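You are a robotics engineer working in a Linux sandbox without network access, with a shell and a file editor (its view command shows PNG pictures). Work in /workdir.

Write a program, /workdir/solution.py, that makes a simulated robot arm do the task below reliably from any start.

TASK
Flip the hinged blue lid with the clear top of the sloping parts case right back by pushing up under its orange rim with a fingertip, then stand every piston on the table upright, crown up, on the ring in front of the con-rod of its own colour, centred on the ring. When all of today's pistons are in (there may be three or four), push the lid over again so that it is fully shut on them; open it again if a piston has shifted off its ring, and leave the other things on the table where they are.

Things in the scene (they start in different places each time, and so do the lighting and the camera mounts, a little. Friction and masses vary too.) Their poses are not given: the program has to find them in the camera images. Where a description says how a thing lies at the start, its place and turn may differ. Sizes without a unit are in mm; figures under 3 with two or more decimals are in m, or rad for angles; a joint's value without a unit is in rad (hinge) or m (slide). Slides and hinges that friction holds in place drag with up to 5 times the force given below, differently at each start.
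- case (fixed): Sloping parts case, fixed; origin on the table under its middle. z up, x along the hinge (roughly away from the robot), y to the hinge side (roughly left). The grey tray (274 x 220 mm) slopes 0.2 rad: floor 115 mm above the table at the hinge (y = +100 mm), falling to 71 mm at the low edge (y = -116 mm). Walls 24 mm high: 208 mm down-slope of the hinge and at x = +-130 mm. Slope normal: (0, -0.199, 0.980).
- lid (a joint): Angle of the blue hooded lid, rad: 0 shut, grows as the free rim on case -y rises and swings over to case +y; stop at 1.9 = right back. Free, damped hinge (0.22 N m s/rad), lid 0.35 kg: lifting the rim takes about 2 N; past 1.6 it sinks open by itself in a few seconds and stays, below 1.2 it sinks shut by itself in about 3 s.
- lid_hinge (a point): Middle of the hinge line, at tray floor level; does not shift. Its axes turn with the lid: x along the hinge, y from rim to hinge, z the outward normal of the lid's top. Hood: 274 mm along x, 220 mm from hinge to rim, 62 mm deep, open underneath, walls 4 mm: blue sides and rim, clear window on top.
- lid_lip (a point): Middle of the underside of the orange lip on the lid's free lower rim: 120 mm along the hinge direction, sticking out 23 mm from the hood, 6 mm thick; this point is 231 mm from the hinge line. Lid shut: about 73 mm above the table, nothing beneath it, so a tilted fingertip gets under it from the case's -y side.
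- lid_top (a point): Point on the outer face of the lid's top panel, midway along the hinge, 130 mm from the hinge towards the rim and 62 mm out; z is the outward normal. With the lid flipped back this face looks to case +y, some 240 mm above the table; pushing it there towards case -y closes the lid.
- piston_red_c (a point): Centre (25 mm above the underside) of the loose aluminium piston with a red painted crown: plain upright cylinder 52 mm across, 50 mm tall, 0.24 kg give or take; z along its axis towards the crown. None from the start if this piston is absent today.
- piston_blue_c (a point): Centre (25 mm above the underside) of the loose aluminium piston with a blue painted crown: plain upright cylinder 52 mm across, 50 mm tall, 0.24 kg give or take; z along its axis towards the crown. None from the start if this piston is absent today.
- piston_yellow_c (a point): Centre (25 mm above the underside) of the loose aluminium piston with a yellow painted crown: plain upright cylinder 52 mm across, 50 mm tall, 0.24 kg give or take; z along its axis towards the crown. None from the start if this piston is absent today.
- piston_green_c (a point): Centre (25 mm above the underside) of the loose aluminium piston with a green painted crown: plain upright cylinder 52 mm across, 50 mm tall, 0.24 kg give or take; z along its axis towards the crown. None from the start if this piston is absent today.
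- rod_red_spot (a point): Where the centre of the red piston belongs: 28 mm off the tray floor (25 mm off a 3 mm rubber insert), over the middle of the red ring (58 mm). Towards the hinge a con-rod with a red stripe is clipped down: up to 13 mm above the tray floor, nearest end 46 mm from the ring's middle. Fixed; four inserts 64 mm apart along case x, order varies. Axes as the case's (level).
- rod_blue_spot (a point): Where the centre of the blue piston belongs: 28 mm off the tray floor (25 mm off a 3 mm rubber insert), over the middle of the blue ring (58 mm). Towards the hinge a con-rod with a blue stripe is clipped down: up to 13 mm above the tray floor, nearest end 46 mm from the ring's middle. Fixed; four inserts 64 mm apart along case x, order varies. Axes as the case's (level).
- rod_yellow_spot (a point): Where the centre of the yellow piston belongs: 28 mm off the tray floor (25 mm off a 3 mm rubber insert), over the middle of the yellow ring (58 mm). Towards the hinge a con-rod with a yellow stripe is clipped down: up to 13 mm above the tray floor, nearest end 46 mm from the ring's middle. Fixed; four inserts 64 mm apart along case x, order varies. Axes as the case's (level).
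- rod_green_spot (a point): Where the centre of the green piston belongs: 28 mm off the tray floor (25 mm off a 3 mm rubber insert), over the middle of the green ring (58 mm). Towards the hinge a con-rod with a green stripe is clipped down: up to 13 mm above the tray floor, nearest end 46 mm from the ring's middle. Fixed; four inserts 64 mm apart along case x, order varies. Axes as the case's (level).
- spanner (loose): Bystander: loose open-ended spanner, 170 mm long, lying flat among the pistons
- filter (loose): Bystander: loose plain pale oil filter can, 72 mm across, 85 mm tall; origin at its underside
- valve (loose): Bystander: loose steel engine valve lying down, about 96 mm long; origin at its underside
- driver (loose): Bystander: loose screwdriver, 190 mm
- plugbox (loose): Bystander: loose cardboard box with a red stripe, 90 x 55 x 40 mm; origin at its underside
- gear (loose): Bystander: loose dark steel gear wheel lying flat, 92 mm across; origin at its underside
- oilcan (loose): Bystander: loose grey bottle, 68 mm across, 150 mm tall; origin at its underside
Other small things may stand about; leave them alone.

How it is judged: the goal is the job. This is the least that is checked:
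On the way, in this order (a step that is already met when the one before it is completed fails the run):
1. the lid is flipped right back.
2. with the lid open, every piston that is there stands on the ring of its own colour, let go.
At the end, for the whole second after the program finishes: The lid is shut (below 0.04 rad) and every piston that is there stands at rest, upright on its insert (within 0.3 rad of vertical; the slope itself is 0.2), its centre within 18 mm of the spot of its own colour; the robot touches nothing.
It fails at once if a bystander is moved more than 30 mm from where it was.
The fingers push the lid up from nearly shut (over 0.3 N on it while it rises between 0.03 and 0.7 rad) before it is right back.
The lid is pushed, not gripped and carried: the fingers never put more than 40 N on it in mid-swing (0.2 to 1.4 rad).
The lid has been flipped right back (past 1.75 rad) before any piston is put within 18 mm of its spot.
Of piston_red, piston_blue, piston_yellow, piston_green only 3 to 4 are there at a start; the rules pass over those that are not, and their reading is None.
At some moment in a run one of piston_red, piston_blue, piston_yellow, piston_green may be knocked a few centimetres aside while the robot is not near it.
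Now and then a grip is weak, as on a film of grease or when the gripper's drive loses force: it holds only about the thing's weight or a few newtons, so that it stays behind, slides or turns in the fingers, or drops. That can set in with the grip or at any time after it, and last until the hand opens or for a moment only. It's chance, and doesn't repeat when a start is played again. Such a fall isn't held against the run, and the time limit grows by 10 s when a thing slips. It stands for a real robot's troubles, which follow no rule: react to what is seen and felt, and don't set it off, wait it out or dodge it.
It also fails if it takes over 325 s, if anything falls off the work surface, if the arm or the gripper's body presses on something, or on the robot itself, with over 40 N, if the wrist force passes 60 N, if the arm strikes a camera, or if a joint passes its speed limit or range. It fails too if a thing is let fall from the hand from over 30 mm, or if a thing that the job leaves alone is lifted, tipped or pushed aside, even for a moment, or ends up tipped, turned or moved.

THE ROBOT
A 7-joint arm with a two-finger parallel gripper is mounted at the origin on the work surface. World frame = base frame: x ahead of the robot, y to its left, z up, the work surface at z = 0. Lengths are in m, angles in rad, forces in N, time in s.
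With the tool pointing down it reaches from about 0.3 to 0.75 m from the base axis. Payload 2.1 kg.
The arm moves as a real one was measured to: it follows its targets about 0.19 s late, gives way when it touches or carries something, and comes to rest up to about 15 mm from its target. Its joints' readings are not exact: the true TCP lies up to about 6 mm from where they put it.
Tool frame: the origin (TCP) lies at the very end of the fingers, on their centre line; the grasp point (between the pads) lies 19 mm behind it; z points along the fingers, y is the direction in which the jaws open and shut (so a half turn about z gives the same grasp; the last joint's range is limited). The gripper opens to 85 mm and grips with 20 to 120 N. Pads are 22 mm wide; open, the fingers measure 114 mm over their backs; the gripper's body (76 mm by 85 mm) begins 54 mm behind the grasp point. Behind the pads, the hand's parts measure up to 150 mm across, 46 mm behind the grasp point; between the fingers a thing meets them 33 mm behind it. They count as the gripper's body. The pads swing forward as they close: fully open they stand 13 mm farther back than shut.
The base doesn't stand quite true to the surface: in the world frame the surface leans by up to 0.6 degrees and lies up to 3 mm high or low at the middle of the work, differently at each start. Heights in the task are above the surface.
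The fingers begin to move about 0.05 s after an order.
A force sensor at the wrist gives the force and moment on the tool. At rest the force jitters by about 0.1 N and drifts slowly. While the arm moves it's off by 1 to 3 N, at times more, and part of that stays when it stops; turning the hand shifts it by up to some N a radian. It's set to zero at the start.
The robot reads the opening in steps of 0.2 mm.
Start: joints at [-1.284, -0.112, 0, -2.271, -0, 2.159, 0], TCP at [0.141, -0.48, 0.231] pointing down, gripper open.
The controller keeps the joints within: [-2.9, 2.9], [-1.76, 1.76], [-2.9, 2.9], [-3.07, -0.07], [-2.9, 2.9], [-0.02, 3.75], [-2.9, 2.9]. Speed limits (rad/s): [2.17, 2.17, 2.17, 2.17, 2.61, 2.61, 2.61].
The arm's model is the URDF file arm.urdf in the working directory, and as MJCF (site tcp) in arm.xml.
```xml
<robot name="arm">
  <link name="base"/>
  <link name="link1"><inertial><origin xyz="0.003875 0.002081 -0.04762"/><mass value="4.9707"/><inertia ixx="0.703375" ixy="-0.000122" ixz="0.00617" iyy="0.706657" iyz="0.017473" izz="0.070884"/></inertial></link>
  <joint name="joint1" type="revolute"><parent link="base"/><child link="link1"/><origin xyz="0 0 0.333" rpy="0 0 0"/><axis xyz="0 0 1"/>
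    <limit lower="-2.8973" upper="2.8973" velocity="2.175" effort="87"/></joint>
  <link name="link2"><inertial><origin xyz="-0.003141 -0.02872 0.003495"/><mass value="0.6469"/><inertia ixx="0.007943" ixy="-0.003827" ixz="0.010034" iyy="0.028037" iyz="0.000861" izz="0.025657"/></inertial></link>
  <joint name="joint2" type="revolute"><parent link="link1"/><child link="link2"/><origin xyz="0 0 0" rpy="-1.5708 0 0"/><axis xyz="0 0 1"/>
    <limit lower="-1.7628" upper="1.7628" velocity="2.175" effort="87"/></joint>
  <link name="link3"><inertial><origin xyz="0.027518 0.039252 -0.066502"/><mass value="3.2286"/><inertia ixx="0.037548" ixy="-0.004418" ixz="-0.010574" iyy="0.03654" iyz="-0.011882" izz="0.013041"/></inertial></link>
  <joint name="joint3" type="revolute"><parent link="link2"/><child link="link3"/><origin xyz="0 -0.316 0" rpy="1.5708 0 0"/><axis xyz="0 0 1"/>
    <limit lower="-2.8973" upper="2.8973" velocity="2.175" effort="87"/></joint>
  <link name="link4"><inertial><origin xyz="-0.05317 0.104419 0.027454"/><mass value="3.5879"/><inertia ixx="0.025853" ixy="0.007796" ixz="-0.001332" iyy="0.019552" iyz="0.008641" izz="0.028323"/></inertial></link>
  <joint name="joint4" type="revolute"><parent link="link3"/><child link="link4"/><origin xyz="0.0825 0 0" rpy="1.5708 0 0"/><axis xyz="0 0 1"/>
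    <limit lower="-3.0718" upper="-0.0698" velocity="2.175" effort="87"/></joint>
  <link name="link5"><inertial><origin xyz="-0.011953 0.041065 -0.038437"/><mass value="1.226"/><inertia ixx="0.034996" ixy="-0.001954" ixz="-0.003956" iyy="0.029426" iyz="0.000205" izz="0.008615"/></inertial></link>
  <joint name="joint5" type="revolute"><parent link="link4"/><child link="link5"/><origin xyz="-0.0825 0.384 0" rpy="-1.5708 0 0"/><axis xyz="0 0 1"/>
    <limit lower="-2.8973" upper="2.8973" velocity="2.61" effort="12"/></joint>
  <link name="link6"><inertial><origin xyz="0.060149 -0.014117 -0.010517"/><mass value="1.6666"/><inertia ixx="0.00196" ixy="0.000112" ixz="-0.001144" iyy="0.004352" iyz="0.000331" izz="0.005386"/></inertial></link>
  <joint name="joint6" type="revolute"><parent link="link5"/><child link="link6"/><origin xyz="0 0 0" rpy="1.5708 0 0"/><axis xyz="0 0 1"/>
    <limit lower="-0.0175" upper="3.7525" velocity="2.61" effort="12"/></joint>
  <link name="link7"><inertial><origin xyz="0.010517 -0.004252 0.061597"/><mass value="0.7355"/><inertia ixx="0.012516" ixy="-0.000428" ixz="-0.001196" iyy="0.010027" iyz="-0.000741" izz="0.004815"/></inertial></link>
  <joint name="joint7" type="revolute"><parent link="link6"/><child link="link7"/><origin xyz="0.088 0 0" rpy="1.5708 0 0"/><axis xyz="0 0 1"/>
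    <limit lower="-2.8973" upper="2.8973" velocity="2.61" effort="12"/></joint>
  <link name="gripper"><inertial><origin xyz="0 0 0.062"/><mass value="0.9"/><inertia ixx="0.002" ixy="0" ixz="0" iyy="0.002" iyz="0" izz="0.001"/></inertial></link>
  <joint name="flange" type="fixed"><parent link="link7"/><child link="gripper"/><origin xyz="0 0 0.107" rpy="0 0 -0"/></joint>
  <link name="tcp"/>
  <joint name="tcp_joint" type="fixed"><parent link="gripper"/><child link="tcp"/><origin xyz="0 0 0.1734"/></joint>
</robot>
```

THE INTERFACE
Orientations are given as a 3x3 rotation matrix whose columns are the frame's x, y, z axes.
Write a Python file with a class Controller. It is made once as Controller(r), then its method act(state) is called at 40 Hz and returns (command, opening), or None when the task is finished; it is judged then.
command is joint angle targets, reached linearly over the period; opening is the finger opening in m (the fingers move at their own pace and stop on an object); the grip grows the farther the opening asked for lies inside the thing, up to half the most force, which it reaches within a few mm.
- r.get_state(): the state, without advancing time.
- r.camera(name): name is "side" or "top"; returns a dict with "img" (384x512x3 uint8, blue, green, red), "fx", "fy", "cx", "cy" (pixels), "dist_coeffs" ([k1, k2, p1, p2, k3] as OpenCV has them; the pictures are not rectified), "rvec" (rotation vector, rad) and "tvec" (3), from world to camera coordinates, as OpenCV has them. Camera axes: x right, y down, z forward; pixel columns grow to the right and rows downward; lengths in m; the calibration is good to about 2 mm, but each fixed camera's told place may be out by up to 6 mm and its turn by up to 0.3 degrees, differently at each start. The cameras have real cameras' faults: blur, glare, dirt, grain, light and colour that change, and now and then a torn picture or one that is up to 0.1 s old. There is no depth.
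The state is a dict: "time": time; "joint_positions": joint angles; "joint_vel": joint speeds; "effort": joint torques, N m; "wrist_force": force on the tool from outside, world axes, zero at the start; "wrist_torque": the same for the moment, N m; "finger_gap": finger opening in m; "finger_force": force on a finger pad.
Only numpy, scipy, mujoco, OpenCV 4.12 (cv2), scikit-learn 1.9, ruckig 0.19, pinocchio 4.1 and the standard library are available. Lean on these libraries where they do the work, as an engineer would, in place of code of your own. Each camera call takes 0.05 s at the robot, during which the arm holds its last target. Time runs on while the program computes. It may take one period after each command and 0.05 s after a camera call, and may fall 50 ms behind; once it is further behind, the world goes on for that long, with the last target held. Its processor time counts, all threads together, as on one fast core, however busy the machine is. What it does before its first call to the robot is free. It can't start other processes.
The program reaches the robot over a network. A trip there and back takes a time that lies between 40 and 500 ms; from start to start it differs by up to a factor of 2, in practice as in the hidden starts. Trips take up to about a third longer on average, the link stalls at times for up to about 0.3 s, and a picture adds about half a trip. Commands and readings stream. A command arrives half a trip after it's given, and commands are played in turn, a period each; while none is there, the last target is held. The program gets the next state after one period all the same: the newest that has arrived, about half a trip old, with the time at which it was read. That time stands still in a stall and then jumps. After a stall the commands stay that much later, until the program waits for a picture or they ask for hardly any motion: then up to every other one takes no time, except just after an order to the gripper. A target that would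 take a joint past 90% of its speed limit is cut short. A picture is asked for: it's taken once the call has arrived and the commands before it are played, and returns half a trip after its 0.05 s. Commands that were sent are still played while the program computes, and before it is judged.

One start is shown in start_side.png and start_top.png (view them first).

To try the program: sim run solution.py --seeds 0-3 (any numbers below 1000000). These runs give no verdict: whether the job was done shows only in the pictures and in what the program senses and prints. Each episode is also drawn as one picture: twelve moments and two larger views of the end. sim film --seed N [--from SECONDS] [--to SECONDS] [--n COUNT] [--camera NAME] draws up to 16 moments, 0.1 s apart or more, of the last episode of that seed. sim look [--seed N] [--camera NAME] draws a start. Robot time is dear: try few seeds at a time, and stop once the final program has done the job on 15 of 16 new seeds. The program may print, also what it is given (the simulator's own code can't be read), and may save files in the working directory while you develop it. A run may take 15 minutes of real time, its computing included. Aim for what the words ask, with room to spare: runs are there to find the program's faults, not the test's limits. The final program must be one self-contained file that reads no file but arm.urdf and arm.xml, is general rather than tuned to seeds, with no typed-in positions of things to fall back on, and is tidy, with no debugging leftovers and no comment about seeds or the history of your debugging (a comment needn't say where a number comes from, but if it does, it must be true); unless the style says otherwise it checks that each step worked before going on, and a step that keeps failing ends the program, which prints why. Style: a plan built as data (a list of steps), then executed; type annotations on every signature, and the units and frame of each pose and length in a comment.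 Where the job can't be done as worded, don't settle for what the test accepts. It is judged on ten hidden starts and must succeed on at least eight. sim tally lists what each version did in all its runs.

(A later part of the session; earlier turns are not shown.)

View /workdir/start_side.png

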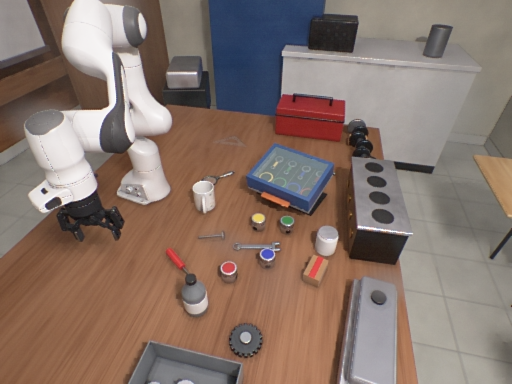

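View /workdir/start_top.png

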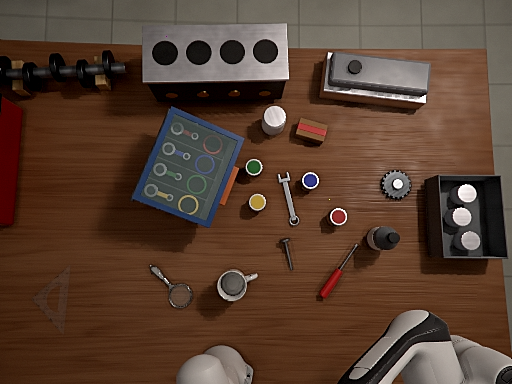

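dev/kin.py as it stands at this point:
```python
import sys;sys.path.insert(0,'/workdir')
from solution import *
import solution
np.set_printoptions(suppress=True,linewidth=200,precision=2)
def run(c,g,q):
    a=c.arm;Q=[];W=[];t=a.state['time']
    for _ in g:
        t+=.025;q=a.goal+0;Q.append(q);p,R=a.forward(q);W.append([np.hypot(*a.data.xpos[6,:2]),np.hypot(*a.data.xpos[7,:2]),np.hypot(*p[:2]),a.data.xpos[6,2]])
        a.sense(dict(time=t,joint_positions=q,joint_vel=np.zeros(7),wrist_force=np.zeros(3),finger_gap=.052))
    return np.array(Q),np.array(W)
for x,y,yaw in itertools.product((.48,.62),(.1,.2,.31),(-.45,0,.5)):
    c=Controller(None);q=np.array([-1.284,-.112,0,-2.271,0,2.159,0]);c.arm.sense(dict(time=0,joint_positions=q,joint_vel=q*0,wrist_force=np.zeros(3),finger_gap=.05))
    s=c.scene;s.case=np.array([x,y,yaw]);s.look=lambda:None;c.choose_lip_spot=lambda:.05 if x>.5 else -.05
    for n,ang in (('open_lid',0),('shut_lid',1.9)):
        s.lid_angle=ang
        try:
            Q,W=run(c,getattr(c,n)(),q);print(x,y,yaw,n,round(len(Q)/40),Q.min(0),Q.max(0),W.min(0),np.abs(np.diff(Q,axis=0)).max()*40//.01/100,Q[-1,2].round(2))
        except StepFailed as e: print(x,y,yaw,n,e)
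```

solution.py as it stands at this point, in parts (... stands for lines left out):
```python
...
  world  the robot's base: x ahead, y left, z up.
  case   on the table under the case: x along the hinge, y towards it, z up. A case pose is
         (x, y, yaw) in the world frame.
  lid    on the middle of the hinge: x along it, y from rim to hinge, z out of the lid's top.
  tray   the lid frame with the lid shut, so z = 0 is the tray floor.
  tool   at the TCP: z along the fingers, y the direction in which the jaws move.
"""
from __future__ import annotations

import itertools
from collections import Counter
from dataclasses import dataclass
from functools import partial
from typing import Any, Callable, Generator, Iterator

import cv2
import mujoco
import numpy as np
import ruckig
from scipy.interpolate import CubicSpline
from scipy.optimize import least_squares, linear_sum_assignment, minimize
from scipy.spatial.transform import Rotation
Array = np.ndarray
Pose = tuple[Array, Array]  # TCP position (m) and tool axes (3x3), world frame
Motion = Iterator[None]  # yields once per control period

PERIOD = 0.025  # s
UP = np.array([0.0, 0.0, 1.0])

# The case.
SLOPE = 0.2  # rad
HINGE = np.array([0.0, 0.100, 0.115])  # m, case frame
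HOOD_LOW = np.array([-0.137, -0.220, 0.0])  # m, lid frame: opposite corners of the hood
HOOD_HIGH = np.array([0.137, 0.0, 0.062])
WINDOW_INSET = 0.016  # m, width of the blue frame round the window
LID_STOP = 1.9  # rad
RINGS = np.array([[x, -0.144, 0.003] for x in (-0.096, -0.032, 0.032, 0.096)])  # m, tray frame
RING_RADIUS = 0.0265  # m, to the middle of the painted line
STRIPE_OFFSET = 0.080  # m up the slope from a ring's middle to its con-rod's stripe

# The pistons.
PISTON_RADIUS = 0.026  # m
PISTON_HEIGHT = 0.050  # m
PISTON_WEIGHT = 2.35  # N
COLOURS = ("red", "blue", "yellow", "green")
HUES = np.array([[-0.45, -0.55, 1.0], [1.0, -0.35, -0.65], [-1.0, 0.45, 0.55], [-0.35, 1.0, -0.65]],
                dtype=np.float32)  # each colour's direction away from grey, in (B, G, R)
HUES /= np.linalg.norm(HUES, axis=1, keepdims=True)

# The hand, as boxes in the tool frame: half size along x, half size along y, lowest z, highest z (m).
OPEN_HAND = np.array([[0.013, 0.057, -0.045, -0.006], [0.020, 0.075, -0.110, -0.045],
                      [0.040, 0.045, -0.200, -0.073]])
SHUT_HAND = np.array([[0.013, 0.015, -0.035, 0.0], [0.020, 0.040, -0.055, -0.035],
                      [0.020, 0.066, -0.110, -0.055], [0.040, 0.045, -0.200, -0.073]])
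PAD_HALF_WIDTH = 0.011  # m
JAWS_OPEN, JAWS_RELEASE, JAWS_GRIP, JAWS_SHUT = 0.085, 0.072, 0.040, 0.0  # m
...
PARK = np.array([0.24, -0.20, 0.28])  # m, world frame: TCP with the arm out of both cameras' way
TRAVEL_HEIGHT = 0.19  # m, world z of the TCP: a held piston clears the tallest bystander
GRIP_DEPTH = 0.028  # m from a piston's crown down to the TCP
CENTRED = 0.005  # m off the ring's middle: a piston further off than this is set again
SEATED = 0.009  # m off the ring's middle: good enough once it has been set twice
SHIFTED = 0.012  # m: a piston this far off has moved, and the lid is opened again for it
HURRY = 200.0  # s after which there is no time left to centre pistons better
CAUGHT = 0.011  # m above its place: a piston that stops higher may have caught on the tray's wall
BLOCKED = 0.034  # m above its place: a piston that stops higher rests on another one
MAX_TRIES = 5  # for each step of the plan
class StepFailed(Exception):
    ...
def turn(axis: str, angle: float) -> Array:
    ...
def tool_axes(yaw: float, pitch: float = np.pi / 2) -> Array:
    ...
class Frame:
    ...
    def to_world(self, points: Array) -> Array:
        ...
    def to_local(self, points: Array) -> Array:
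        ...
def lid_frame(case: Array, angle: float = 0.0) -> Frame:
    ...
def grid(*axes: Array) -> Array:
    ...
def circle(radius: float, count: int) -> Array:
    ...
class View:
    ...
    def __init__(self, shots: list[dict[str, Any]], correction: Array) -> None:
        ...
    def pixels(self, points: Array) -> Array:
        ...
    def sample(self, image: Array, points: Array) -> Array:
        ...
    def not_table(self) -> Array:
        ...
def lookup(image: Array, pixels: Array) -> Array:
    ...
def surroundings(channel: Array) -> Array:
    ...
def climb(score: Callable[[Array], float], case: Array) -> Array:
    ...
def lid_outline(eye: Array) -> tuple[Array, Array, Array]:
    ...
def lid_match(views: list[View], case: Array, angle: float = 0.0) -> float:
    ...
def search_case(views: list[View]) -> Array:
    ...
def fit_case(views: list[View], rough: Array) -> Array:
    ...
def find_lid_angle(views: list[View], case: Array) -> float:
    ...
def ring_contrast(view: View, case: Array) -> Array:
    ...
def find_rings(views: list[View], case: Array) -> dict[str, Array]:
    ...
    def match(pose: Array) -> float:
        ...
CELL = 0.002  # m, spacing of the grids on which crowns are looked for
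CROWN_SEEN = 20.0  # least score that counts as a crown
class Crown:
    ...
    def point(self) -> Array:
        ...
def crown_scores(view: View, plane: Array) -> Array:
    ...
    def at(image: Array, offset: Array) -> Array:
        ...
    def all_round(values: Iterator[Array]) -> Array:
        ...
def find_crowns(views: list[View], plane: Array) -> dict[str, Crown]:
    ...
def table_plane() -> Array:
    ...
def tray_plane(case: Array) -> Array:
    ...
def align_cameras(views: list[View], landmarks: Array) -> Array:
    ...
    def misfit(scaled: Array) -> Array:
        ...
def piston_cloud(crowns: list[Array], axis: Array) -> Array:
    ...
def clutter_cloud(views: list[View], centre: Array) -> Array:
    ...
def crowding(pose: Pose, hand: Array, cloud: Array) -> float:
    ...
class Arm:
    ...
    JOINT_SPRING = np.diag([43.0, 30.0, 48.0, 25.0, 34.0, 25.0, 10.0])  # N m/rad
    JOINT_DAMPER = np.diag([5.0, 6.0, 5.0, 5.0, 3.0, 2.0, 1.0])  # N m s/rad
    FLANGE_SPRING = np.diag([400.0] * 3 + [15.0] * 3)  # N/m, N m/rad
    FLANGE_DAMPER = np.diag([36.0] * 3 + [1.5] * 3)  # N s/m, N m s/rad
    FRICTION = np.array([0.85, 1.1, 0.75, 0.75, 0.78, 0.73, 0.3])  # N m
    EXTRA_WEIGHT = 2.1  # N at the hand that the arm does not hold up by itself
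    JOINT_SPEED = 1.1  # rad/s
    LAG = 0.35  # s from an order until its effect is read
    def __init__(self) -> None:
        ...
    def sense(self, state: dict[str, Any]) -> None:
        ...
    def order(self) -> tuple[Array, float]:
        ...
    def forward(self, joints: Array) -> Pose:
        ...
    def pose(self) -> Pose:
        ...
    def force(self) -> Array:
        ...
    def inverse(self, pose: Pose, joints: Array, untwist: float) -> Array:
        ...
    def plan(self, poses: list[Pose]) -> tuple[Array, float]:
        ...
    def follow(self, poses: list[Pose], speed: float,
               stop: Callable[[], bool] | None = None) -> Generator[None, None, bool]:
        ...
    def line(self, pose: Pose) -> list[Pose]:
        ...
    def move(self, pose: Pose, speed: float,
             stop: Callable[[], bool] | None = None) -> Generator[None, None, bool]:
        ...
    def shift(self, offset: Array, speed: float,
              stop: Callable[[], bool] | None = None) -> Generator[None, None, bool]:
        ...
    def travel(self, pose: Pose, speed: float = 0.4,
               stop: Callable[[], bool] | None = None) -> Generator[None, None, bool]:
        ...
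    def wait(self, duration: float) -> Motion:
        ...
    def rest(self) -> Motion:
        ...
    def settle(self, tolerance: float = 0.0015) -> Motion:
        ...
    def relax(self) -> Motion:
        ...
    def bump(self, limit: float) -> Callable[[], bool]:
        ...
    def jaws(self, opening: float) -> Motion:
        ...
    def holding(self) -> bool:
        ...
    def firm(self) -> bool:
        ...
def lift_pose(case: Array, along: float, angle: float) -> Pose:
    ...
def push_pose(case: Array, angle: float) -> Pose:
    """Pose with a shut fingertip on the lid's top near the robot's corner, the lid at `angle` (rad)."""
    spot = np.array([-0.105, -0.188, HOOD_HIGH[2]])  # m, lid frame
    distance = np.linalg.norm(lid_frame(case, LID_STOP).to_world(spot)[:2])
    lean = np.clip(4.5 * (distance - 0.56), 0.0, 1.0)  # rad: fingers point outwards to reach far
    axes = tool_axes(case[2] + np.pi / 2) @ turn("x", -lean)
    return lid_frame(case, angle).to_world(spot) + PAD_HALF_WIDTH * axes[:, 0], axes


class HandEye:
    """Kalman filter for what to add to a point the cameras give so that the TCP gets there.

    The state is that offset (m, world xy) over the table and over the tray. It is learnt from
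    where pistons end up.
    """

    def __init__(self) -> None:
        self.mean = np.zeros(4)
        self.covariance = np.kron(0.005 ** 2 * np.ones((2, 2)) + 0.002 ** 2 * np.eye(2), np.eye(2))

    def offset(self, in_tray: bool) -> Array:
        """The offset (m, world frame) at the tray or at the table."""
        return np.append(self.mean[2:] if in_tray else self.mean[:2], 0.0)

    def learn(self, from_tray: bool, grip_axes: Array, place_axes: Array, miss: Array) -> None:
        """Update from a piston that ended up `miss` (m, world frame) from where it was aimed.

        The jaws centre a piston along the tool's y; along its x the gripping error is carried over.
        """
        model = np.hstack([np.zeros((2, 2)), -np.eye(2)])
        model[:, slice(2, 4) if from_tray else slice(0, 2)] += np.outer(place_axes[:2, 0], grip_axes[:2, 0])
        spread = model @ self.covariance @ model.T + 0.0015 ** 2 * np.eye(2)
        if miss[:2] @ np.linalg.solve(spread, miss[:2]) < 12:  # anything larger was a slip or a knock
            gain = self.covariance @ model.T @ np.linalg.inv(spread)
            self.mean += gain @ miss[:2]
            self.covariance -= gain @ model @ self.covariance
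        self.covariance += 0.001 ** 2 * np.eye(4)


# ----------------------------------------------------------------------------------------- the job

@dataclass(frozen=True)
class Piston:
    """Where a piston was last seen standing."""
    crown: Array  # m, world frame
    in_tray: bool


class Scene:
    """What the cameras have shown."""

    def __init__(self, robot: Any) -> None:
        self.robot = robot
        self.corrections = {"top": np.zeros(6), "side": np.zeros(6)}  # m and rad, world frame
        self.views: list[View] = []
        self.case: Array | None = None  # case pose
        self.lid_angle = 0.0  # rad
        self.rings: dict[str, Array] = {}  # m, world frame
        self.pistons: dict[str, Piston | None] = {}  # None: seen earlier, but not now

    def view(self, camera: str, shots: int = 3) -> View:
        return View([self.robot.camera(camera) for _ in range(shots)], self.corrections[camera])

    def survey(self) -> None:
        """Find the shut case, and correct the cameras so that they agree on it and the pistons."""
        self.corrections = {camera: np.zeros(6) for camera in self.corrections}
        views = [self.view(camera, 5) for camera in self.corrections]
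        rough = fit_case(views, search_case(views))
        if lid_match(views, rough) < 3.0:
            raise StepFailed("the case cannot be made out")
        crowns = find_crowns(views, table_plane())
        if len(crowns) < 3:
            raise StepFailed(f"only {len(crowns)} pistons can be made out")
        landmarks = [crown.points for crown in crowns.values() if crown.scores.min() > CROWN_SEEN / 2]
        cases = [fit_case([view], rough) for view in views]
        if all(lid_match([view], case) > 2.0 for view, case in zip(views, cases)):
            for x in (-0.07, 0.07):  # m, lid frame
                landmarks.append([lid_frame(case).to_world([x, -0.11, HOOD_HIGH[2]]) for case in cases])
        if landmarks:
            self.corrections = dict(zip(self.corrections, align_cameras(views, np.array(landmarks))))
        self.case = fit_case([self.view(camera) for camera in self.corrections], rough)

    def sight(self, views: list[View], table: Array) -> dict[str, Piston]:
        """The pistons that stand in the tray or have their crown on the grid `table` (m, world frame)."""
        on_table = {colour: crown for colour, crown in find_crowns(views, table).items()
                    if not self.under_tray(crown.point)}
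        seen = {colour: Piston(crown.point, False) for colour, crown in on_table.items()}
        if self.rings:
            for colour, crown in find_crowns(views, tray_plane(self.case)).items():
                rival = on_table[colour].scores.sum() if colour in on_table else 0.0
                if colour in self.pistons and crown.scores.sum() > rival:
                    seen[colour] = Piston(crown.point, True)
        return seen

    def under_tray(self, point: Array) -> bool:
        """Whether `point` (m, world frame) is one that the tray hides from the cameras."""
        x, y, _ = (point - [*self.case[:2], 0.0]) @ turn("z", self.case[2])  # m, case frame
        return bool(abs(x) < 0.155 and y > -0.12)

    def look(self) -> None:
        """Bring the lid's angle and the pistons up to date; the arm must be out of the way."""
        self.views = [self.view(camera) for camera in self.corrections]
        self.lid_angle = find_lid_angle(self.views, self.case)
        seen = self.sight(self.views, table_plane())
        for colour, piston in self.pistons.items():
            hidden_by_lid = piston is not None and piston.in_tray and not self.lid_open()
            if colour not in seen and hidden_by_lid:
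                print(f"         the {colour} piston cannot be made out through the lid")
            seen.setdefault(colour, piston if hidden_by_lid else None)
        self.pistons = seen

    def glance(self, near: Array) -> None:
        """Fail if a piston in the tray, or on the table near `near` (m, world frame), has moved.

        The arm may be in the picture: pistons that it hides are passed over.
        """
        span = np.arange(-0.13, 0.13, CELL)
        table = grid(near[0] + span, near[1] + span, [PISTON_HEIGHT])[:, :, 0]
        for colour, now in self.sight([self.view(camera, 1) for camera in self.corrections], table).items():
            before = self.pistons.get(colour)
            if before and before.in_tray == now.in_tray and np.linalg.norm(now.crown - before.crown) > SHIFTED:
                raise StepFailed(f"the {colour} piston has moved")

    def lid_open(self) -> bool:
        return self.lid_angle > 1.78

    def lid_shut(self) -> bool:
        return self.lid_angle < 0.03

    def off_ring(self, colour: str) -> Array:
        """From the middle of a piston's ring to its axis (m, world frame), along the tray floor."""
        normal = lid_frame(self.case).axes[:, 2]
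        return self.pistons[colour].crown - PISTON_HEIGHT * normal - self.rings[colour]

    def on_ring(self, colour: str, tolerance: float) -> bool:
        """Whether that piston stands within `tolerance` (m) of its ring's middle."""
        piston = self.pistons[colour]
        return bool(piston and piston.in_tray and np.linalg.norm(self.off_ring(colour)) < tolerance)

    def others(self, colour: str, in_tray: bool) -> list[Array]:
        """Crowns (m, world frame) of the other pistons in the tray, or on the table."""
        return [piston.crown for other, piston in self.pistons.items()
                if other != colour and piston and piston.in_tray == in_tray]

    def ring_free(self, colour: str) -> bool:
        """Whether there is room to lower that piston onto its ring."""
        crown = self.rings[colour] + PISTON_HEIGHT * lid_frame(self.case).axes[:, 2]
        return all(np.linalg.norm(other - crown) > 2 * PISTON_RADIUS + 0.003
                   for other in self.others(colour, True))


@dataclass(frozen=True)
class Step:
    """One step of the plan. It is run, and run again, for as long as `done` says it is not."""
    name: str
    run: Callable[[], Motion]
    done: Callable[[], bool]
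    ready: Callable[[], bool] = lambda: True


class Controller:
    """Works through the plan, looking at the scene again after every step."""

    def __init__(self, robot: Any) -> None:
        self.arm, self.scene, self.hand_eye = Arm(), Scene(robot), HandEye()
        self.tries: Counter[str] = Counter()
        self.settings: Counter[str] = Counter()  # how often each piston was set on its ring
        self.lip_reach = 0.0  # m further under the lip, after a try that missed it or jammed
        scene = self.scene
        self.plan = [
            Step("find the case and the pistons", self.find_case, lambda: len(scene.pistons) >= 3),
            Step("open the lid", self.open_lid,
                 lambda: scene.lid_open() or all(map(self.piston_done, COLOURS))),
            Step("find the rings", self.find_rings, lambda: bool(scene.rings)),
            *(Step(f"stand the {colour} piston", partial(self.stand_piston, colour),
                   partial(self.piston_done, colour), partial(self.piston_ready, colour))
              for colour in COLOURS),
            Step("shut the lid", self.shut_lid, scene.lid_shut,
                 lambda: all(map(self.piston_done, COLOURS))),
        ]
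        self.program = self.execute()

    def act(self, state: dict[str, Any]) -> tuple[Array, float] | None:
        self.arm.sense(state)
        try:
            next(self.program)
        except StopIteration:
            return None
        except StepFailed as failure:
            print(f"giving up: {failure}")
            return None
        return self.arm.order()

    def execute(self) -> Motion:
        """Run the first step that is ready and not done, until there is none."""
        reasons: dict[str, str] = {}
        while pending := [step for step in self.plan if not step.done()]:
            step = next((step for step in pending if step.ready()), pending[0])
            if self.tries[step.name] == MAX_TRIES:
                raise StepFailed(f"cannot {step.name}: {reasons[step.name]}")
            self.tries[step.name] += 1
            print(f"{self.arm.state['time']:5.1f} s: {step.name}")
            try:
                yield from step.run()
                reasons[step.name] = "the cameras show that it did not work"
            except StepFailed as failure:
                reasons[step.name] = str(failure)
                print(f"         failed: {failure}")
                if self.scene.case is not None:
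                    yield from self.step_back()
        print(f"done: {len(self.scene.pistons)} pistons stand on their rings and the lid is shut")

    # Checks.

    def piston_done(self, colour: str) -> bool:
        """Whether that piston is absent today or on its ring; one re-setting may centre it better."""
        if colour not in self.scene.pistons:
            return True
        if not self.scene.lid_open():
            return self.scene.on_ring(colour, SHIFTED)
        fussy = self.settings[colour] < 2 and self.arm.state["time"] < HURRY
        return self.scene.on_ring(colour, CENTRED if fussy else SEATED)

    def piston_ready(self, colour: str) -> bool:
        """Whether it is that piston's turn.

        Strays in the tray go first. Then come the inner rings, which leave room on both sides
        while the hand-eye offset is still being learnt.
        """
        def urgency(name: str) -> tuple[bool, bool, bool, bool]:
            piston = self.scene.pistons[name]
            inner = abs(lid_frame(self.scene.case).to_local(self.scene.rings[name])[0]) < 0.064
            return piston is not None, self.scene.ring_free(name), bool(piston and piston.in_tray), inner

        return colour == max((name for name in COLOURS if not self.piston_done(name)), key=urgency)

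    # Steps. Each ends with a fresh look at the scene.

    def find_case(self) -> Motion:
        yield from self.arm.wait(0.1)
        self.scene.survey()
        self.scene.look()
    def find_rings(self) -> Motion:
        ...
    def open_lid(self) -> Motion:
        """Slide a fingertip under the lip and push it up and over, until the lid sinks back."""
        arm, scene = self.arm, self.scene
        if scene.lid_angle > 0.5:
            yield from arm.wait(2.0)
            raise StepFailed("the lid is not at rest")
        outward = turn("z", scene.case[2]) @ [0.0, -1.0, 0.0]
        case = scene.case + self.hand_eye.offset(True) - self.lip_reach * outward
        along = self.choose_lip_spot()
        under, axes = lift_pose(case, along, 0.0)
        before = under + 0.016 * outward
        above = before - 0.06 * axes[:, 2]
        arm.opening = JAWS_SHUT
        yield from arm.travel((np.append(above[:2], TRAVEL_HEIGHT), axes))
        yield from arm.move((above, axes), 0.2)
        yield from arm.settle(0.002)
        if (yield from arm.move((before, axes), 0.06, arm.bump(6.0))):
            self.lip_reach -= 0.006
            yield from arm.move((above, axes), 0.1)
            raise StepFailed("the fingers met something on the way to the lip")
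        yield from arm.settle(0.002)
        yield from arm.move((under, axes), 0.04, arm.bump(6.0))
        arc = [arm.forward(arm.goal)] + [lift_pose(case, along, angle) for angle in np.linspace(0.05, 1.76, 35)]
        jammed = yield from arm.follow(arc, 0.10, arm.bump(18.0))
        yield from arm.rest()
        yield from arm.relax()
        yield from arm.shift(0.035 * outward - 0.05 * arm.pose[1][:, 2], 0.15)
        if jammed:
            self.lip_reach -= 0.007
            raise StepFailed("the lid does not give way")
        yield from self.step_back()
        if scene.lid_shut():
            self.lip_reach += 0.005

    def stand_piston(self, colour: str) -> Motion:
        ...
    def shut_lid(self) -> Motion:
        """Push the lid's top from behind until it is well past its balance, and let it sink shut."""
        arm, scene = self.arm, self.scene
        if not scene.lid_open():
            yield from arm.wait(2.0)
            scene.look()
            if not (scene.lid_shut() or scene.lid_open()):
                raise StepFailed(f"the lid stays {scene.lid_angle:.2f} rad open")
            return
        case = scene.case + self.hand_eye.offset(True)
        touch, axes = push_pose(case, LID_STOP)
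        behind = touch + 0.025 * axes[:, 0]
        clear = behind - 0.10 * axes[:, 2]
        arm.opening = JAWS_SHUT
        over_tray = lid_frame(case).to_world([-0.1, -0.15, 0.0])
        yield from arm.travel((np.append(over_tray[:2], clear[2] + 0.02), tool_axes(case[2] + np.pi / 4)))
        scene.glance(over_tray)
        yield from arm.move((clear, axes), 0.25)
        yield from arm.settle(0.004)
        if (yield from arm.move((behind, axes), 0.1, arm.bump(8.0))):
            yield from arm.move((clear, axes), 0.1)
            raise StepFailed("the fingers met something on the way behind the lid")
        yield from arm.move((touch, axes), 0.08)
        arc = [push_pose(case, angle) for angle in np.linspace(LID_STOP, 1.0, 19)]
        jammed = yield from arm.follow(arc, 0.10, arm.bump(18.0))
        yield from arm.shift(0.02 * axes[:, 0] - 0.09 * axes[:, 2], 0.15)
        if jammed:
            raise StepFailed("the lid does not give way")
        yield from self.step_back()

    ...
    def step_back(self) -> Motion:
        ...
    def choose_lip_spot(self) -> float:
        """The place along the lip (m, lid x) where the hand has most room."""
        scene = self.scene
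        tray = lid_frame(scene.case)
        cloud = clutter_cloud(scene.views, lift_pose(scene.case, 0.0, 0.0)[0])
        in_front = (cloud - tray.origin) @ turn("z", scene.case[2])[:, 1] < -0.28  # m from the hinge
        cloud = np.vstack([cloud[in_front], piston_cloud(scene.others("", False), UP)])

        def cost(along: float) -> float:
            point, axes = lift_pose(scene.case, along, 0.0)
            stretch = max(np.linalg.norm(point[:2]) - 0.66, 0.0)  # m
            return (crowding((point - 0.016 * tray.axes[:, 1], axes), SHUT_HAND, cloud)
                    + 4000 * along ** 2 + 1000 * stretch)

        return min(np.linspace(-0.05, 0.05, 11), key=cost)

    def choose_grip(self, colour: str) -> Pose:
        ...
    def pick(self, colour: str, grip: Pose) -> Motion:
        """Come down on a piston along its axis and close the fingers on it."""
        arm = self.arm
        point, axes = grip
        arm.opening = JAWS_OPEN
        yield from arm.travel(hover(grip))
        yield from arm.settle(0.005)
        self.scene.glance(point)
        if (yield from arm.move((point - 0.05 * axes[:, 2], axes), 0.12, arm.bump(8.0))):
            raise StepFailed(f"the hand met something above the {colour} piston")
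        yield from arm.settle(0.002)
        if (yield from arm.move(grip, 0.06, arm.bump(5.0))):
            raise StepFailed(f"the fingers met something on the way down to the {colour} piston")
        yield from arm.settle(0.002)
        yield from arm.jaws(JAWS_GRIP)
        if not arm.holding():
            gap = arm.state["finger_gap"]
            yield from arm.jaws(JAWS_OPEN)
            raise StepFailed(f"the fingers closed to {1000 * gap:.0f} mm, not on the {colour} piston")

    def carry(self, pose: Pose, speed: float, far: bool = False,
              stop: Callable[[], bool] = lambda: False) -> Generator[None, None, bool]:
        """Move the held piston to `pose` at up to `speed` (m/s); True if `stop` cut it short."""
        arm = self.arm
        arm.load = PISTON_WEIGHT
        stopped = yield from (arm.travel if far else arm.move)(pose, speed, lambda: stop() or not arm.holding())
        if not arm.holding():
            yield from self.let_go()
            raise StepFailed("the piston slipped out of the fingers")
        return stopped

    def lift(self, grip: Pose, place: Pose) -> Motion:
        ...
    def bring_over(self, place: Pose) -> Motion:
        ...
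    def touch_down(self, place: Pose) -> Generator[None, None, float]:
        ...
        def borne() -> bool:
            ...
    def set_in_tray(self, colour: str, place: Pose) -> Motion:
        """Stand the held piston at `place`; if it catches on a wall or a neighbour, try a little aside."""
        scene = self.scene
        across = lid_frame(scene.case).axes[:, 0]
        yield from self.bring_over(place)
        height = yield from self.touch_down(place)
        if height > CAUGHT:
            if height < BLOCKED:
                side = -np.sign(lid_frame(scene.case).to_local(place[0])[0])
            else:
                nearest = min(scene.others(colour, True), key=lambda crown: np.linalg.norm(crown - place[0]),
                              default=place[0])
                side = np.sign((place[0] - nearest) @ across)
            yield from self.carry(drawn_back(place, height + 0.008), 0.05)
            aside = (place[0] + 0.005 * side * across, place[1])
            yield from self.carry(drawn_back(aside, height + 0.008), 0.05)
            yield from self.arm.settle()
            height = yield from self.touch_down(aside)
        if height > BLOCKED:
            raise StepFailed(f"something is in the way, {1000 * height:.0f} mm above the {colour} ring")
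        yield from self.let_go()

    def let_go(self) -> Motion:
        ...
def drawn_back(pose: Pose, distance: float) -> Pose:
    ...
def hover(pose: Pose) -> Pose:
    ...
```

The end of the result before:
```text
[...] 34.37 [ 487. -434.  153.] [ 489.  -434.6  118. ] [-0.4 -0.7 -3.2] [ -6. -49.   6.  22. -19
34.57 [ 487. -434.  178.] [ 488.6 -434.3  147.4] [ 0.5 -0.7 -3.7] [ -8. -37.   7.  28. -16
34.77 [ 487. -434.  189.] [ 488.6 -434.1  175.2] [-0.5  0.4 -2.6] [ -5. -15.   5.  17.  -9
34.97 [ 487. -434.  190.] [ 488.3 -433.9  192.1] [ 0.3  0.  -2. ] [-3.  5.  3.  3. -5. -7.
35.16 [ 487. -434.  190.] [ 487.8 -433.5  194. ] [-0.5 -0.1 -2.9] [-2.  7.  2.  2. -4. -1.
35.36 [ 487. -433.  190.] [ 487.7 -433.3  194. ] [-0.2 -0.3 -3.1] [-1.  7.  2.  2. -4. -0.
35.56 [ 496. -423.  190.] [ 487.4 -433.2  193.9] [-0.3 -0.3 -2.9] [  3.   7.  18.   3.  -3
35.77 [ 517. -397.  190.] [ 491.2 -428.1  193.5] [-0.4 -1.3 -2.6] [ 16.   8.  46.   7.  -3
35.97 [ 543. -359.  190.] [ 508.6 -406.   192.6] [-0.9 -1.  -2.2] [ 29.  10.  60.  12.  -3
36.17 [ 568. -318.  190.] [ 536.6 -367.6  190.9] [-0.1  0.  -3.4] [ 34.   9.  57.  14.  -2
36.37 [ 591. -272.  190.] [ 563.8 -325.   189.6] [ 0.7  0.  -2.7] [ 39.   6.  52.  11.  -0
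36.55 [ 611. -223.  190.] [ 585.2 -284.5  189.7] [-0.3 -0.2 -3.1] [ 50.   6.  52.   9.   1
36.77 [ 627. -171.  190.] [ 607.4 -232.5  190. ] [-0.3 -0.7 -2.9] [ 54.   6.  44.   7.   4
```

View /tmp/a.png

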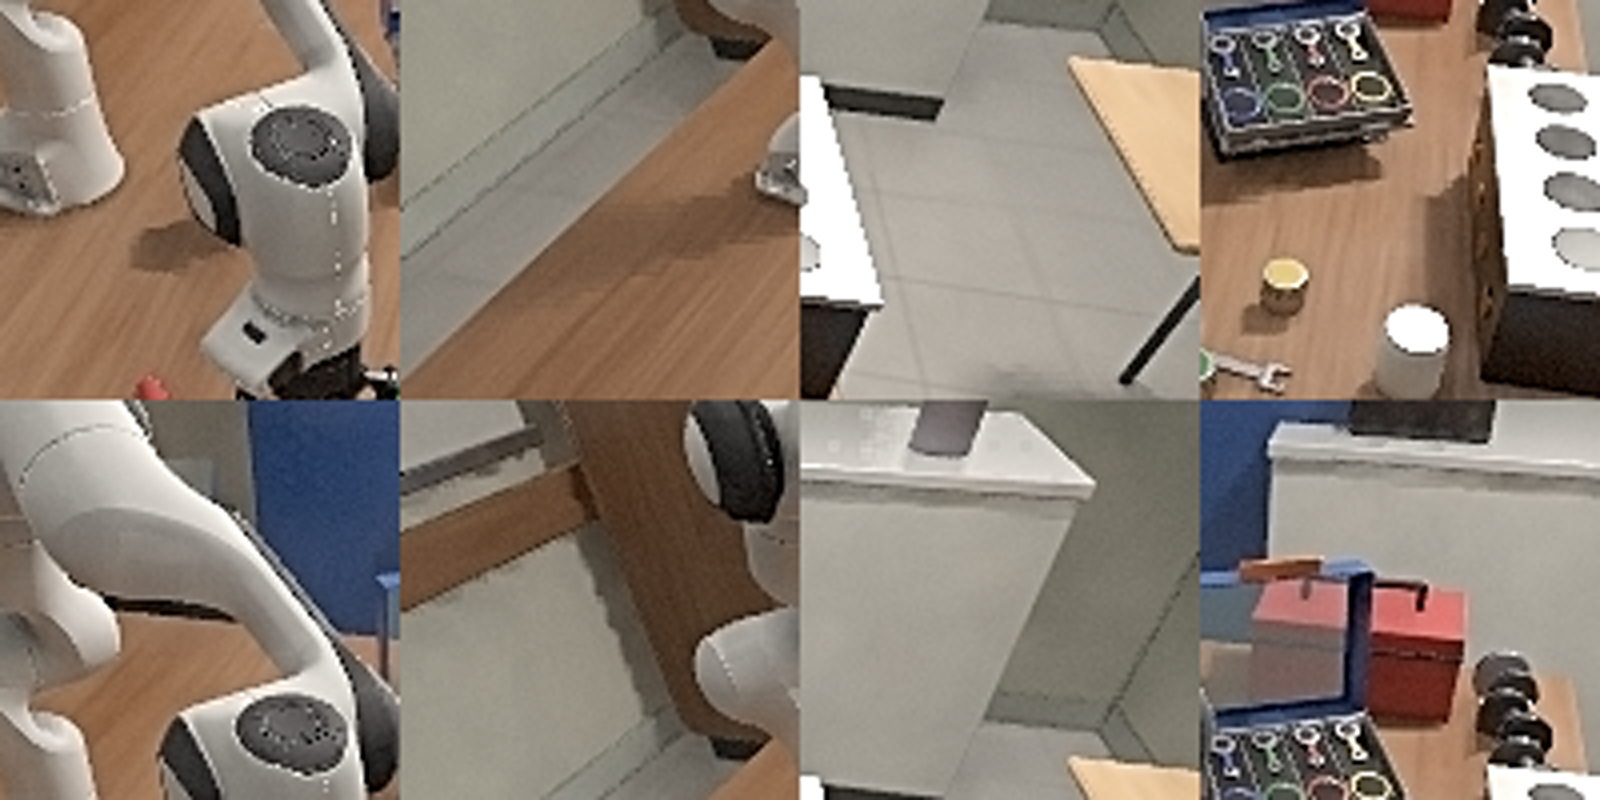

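```bash
cd /workdir; python - <<'E'
s=open('solution.py').read()
def rep(a,b):
    global s
    assert s.count(a)==1,a
    s=s.replace(a,b)
def between(a,b,new):
    global s
    i=s.index(a);j=s.index(b,i);s=s[:i]+new+s[j:]
between("    def glance(self","    def lid_open(self)",'''    def glance(self) -> None:
        """Fail if a piston has moved since the last look; those that the arm hides are passed over.

        Each piston raises this alarm only once, so that a half-hidden one cannot stall the job.
        """
        for colour, now in self.sight([self.view(camera, 1) for camera in self.corrections]).items():
            before = self.pistons.get(colour)
            if (before and before.in_tray == now.in_tray and colour not in self.alarms
                    and np.linalg.norm(now.crown - before.crown) > SHIFTED):
                self.alarms.add(colour)
                raise StepFailed(f"the {colour} piston has moved")

''')
rep('''    def sight(self, views: list[View], table: Array) -> dict[str, Piston]:
        """The pistons that stand in the tray or have their crown on the grid `table` (m, world frame)."""''','''    def sight(self, views: list[View]) -> dict[str, Piston]:
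        """The pistons that stand on the table or in the tray."""''')
rep("find_crowns(views, table).items()","find_crowns(views, table_plane()).items()")
rep("self.sight(self.views, table_plane())","self.sight(self.views)")
rep("self.scene.glance(point)","self.scene.glance()")
rep("scene.glance(over_tray)","scene.glance()")
rep("# None: seen earlier, but not now\n","# None: seen earlier, but not now\n        self.alarms: set[str] = set()  # pistons that a glance has found moved\n")
rep("    def ring_free(self",'''    def ring_inner(self, colour: str) -> bool:
        """Whether that ring is one of the two that do not lie beside a wall of the tray."""
        return bool(abs(lid_frame(self.case).to_local(self.rings[colour])[0]) < RINGS[2:, 0].mean())

    def ring_free(self''')
between("            piston = self.scene.pistons[name]\n","        return colour == max(",'''            piston = scene.pistons[name]
            return bool(piston), scene.ring_free(name), bool(piston and piston.in_tray), scene.ring_inner(name)

''')
rep("        def urgency(name","        scene = self.scene\n\n        def urgency(name")
rep("        if height > CAUGHT:","        if height > (BLOCKED if scene.ring_inner(colour) else CAUGHT):")
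rep("    # Steps. Each ends with a fresh look at the scene.","    # Steps. Those that move the arm end with a fresh look at the scene.")
rep("lid_frame(case).to_world([-0.1, -0.15, 0.0])\n","lid_frame(case).to_world([-0.1, -0.15, 0.0])  # m, from the tray frame\n")
rep("# m from the hinge\n","# m along case y from the hinge\n")
rep("""        piston_cloud(scene.others("", False), UP)])""" if False else """scene.others("", False)""","scene.others(None, False)")
rep("def others(self, colour: str, in_tray","def others(self, colour: str | None, in_tray")
rep('''of the other pistons in the tray, or on the table."""''','''of the pistons in the tray, or on the table, but for `colour`."""''')
rep("# The case.\n","# The case. Sizes that the task does not give were measured in the camera pictures.\n")
rep("PISTON_WEIGHT\n        stopped","PISTON_WEIGHT\n        stopped")
rep("    def carry(self, pose: Pose, speed: float, far: bool = False,\n              stop: Callable[[], bool] = lambda: False) -> Generator[None, None, bool]:\n        \"\"\"Move the held piston to `pose` at up to `speed` (m/s); True if `stop` cut it short.\"\"\"",
"    def carry(self, pose: Pose, speed: float, far: bool = False,\n              stop: Callable[[], bool] = lambda: False) -> Generator[None, None, bool]:\n        \"\"\"Move the held piston to `pose` at up to `speed` (m/s); True if `stop` cut it short.\n\n        `far` makes it a travel round the base instead of a straight move.\n        \"\"\"")
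rep("from __future__ import annotations\n","from __future__ import annotations\n")
open('solution.py','w').write(s)
E
cat > dev/inject.py <<'E'

_L=Controller
class Controller(_L):
    def __init__(s,r):
        super().__init__(r);s.lip_reach=LIP;s.weak=True;s.cheat=None;s.shut=False
        f=s.arm.firm
        def firm():
            if s.weak and s.arm.pose[0][2]>.08: s.weak=False;return False
            return f()
        s.arm.firm=firm
    def set_in_tray(s,c,place):
        if s.cheat is None and sum(not s.piston_done(k) for k in COLOURS)==1:
            s.cheat=c;place=(place[0]+lid_frame(s.scene.case).axes@OFF,place[1])
        yield from super().set_in_tray(c,place)
    def piston_done(s,c):
        if c==s.cheat and s.scene.lid_shut(): s.shut=True
        if c==s.cheat and not s.shut and s.scene.pistons[c].in_tray: return True
        return super().piston_done(c)
E
mv dev/runs/* dev/old/
(cat solution.py dev/tail.py; echo "LIP=-0.018;OFF=[0,-.03,0]"; cat dev/inject.py) > dev/t1.py; (cat solution.py dev/tail.py; echo "LIP=0.018;OFF=[0,.017,0]"; cat dev/inject.py) > dev/t2.py
sim run dev/t1.py --seeds 2 | cut -c1-170; sim run dev/t2.py --seeds 5 | cut -c1-170
```

```text
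seed 2: stopped at 237.88 s: the program stopped with an error, or used up its computing time (237.88 s, 3.17 s of it while the program computed)
  peaks (forces smoothed over 0.04 s; joint_speed as a share of its limit): {'wrist_N': 9.08, 'joint_speed': 0.51}
  printed:
    Traceback (most recent call last):
      File "/workdir/dev/t1.py", line 1133, in act
        n='/workdir/dev/runs/%d_%d.pkl'%(_tm.time(),_os.getpid());_pk.dump((s.log,s.shots,s.looks),open(n,'wb'));print(n)
                                                                  ~~~~~~~~^^^^^^^^^^^^^^^^^^^^^^^^^^^^^^^^^^^^^^
    OSError: [Errno 27] File too large
      0.0 s: find the case and the pistons
          lid 0.000 {'red': [0.517, -0.108], 'yellow': [0.547, -0.253], 'green': [0.472, -0.369]} [0. 0. 0. 0.]
      0.2 s: open the lid
          lid 0.000 {'red': [0.517, -0.108], 'yellow': [0.547, -0.253], 'green': [0.472, -0.369]} [0. 0. 0. 0.]
     22.0 s: open the lid
          lid 1.900 {'red': [0.517, -0.108], 'yellow': [0.547, -0.253], 'green': [0.472, -0.369]} [0. 0. 0. 0.]
     40.5 s: find the rings
     41.5 s: stand the red piston
             failed: the grip went weak, so the piston was put back
          lid 1.900 {'red': [0.521, -0.108], 'yellow': [0.548, -0.253], 'green': [0.444, -0.335]} [0. 0. 0. 0.]
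     57.5 s: stand the red piston
          lid 1.900 {'yellow': [0.547, -0.253], 'green': [0.444, -0.335], 'red': [6.0, 5.0]} [0. 0. 0. 0.]
             set 7.9 mm off the ring's middle
     80.8 s: stand the red piston
          lid 1.900 {'yellow': [0.547, -0.253], 'green': [0.444, -0.335], 'red': [-1.0, -1.0]} [-2.7 -4.2 -3.2 -4. ]
             set 1.2 mm off the ring's middle
     97.6 s: stand the yellow piston
          lid 1.900 {'green': [0.444, -0.335], 'red': [-1.0, -1.0], 'yellow': [-1.0, 1.0]} [-2.7 -4.3 -3.2 -4.2]
             set 1.3 mm off the ring's middle
    122.9 s: stand the green piston
          lid 1.900 {'red': [-1.0, -1.0], 'yellow': [-1.0, 1.0], 'green': [-2.0, -31.0]} [-3.  -4.3 -3.1 -4.6]
    147.2 s: shut the lid
          lid 0.000 {'red': [-1.0, -0.0], 'yellow': [-1.0, 1.0], 'green': [-2.0, -31.0]} [-3.  -4.3 -3.1 -4.6]
    162.7 s: open the lid
          lid 0.000 {'red': [-1.0, -0.0], 'yellow': [-1.0, 1.0], 'green': [-1.0, -31.0]} [-3.  -4.3 -3.1 -4.6]
    182.0 s: open the lid
          lid 1.900 {'red': [-1.0, -1.0], 'yellow': [-1.0, 1.0], 'green': [-2.0, -31.0]} [-3.  -4.3 -3.1 -4.6]
    201.3 s: stand the green piston
          lid 1.900 {'red': [-1.0, -1.0], 'yellow': [-1.0, 1.0], 'green': [-0.0, -1.0]} [-3.  -4.3 -3.1 -4.6]
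             set 0.9 mm off the ring's middle
    221.6 s: shut the lid
          lid 0.000 {'red': [-1.0, -0.0], 'yellow': [-1.0, 1.0], 'green': [0.0, -1.0]} [-3.  -4.3 -3.  -4.3]
    done: 3 pistons stand on their rings and the lid is shut
seed 2 drawn, picture: /workdir/pics/film_32_2.png
1 run
seed 5: ran (199.69 s, 3.39 s of it while the program computed)
  peaks (forces smoothed over 0.04 s; joint_speed as a share of its limit): {'wrist_N': 11.46, 'joint_speed': 0.49}
  printed:
      0.0 s: find the case and the pistons
          lid 0.000 {'red': [0.575, -0.078], 'blue': [0.421, -0.154], 'green': [0.497, -0.458]} [0. 0. 0. 0.]
      0.1 s: open the lid
             failed: the fingers met something on the way to the lip
          lid 0.000 {'red': [0.575, -0.078], 'blue': [0.421, -0.154], 'green': [0.497, -0.458]} [0. 0. 0. 0.]
     16.1 s: open the lid
          lid 1.895 {'red': [0.575, -0.078], 'blue': [0.421, -0.154], 'green': [0.497, -0.458]} [0. 0. 0. 0.]
     35.3 s: find the rings
     36.4 s: stand the blue piston
             failed: the grip went weak, so the piston was put back
          lid 1.895 {'red': [0.575, -0.078], 'blue': [0.418, -0.157], 'green': [0.497, -0.458]} [0. 0. 0. 0.]
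     52.1 s: stand the blue piston
          lid 1.895 {'red': [0.575, -0.078], 'green': [0.514, -0.495], 'blue': [-2.0, -4.0]} [0. 0. 0. 0.]
             set 4.5 mm off the ring's middle
     75.4 s: stand the green piston
          lid 1.895 {'red': [0.575, -0.078], 'blue': [-2.0, -4.0], 'green': [-3.0, -1.0]} [0.5 3.  0.9 3.2]
             set 2.6 mm off the ring's middle
    100.5 s: stand the red piston
          lid 1.895 {'red': [1.0, 16.0], 'blue': [-2.0, -4.0], 'green': [-3.0, -1.0]} [-1.   2.1  1.1  3. ]
             set 15.8 mm off the ring's middle
    124.6 s: shut the lid
          lid 0.000 {'red': [0.0, 16.0], 'blue': [-2.0, -4.0], 'green': [-2.0, -1.0]} [-0.2  2.1  0.9  3.1]
    140.3 s: open the lid
          lid 1.895 {'red': [1.0, 16.0], 'blue': [-2.0, -4.0], 'green': [-3.0, -1.0]} [-0.2  2.1  0.9  3.1]
    159.5 s: stand the red piston
          lid 1.895 {'red': [-0.0, -0.0], 'blue': [-2.0, -4.0], 'green': [-3.0, -1.0]} [-0.2  2.1  0.9  3.1]
             set 0.5 mm off the ring's middle
    181.3 s: shut the lid
          lid 0.000 {'red': [-0.0, -0.0], 'blue': [-2.0, -4.0], 'green': [-2.0, -1.0]} [-0.2  2.1  0.9  3. ]
    done: 3 pistons stand on their rings and the lid is shut
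    /workdir/dev/runs/1799219079_11867.pkl
seed 5 drawn, picture: /workdir/pics/film_33_5.png
1 run
```

```bash
cd /workdir; python - <<'E'
s=open('solution.py').read()
a="""        if scene.lid_shut():
            self.lip_reach += 0.005
"""
assert a in s
s=s.replace(a,"""        self.lip_reach = self.lip_reach + 0.005 if scene.lid_shut() else 0.0
""")
open('solution.py','w').write(s)
import ast,collections
t=ast.parse(s)
print([k for k,v in collections.Counter(n.name for n in ast.walk(t) if isinstance(n,ast.FunctionDef)).items() if v>1])
print([n.name for n in ast.walk(t) if isinstance(n,ast.FunctionDef) and (n.returns is None or any(a.annotation is None and a.arg!='self' for a in n.args.args))])
names=collections.Counter(n.id for n in ast.walk(t) if isinstance(n,ast.Name))+collections.Counter(n.attr for n in ast.walk(t) if isinstance(n,ast.Attribute))
print([k for k,v in names.items() if k.isupper() and v<2],[n.name for n in ast.walk(t) if isinstance(n,ast.FunctionDef) and not names[n.name]])
E
wc -l solution.py; awk 'length>120' solution.py; python dev/kin.py 2>&1 | tail -1; sim run solution.py --seeds 100-107 | cut -c1-170 | grep -v drawn
```

```text
['find_rings', '__init__']
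[]
['INTER_LINEAR'] ['__init__', '__init__', '__init__', '__init__', '__init__', 'act']
1111 solution.py
AttributeError: 'NoneType' object has no attribute 'camera'
seed 100: ran (159.19 s, 2.56 s of it while the program computed)
  peaks (forces smoothed over 0.04 s; joint_speed as a share of its limit): {'wrist_N': 8.6, 'joint_speed': 0.51}
  printed:
      0.0 s: find the case and the pistons
      0.1 s: open the lid
     23.3 s: find the rings
     24.6 s: stand the red piston
             set 8.1 mm off the ring's middle
     48.2 s: stand the red piston
             set 1.6 mm off the ring's middle
     65.8 s: stand the green piston
             set 0.6 mm off the ring's middle
     91.4 s: stand the blue piston
             set 1.0 mm off the ring's middle
    116.7 s: stand the yellow piston
             set 1.8 mm off the ring's middle
    140.4 s: shut the lid
    done: 4 pistons stand on their rings and the lid is shut
seed 101: ran (13.92 s, 2.25 s of it while the program computed)
  peaks (forces smoothed over 0.04 s; joint_speed as a share of its limit): {'wrist_N': 0.08, 'joint_speed': 0.0}
  printed:
      0.0 s: find the case and the pistons
             failed: only 2 pistons can be made out
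      0.1 s: find the case and the pistons
             failed: only 2 pistons can be made out
      2.6 s: find the case and the pistons
             failed: only 2 pistons can be made out
      5.1 s: find the case and the pistons
             failed: only 2 pistons can be made out
      7.6 s: find the case and the pistons
             failed: only 2 pistons can be made out
    giving up: cannot find the case and the pistons: only 2 pistons can be made out
seed 102: ran (137.92 s, 1.89 s of it while the program computed)
  peaks (forces smoothed over 0.04 s; joint_speed as a share of its limit): {'wrist_N': 8.2, 'joint_speed': 0.5}
  printed:
      0.0 s: find the case and the pistons
      0.1 s: open the lid
     22.9 s: find the rings
     24.0 s: stand the blue piston
             set 1.3 mm off the ring's middle
     46.0 s: stand the green piston
             set 1.8 mm off the ring's middle
     70.3 s: stand the red piston
             set 0.8 mm off the ring's middle
     94.6 s: stand the yellow piston
             set 2.4 mm off the ring's middle
    119.9 s: shut the lid
    done: 4 pistons stand on their rings and the lid is shut
seed 103: ran (154.47 s, 2.36 s of it while the program computed)
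  peaks (forces smoothed over 0.04 s; joint_speed as a share of its limit): {'wrist_N': 9.61, 'joint_speed': 0.52}
  printed:
      0.0 s: find the case and the pistons
      0.1 s: open the lid
     22.3 s: find the rings
     23.5 s: stand the blue piston
             set 11.3 mm off the ring's middle
     46.2 s: stand the blue piston
             set 0.7 mm off the ring's middle
     63.8 s: stand the yellow piston
             set 1.1 mm off the ring's middle
     86.7 s: stand the red piston
             set 4.7 mm off the ring's middle
    112.7 s: stand the green piston
             set 2.0 mm off the ring's middle
    136.7 s: shut the lid
    done: 4 pistons stand on their rings and the lid is shut
seed 104: ran (161.77 s, 2.5 s of it while the program computed)
  peaks (forces smoothed over 0.04 s; joint_speed as a share of its limit): {'wrist_N': 7.69, 'joint_speed': 0.49}
  printed:
      0.0 s: find the case and the pistons
      0.1 s: open the lid
     24.3 s: find the rings
     25.9 s: stand the yellow piston
             set 1.9 mm off the ring's middle
     48.8 s: stand the green piston
             set 11.3 mm off the ring's middle
     73.2 s: stand the green piston
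             set 1.6 mm off the ring's middle
     91.6 s: stand the red piston
             set 2.2 mm off the ring's middle
    117.2 s: stand the blue piston
             set 1.6 mm off the ring's middle
    142.4 s: shut the lid
    done: 4 pistons stand on their rings and the lid is shut
seed 105: ran (144.91 s, 2.09 s of it while the program computed)
  peaks (forces smoothed over 0.04 s; joint_speed as a share of its limit): {'wrist_N': 7.59, 'joint_speed': 0.51}
  printed:
      0.0 s: find the case and the pistons
      0.1 s: open the lid
     24.7 s: find the rings
     26.2 s: stand the yellow piston
             failed: the yellow piston has moved
     32.0 s: stand the yellow piston
             set 7.1 mm off the ring's middle
     56.9 s: stand the yellow piston
             set 0.8 mm off the ring's middle
     75.3 s: stand the green piston
             set 1.3 mm off the ring's middle
    101.2 s: stand the blue piston
             set 1.6 mm off the ring's middle
    125.7 s: shut the lid
    done: 3 pistons stand on their rings and the lid is shut
seed 106: ran (113.47 s, 1.82 s of it while the program computed)
  peaks (forces smoothed over 0.04 s; joint_speed as a share of its limit): {'wrist_N': 10.68, 'joint_speed': 0.5}
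  printed:
      0.0 s: find the case and the pistons
      0.1 s: open the lid
     23.4 s: find the rings
     24.6 s: stand the blue piston
             set 1.3 mm off the ring's middle
     47.1 s: stand the green piston
             set 1.4 mm off the ring's middle
     70.8 s: stand the red piston
             set 1.0 mm off the ring's middle
     95.2 s: shut the lid
    done: 3 pistons stand on their rings and the lid is shut
seed 107: ran (163.97 s, 2.67 s of it while the program computed)
  peaks (forces smoothed over 0.04 s; joint_speed as a share of its limit): {'wrist_N': 8.73, 'joint_speed': 0.5}
  printed:
      0.0 s: find the case and the pistons
      0.1 s: open the lid
     22.9 s: find the rings
     24.2 s: stand the red piston
             set 8.2 mm off the ring's middle
     48.0 s: stand the red piston
             failed: the blue piston has moved
     54.3 s: stand the red piston
             set 2.2 mm off the ring's middle
     71.8 s: stand the green piston
             set 0.9 mm off the ring's middle
     95.1 s: stand the blue piston
             set 3.0 mm off the ring's middle
    119.9 s: stand the yellow piston
             set 0.5 mm off the ring's middle
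    145.3 s: shut the lid
             the yellow piston cannot be made out through the lid
    done: 4 pistons stand on their rings and the lid is shut
8 run
```

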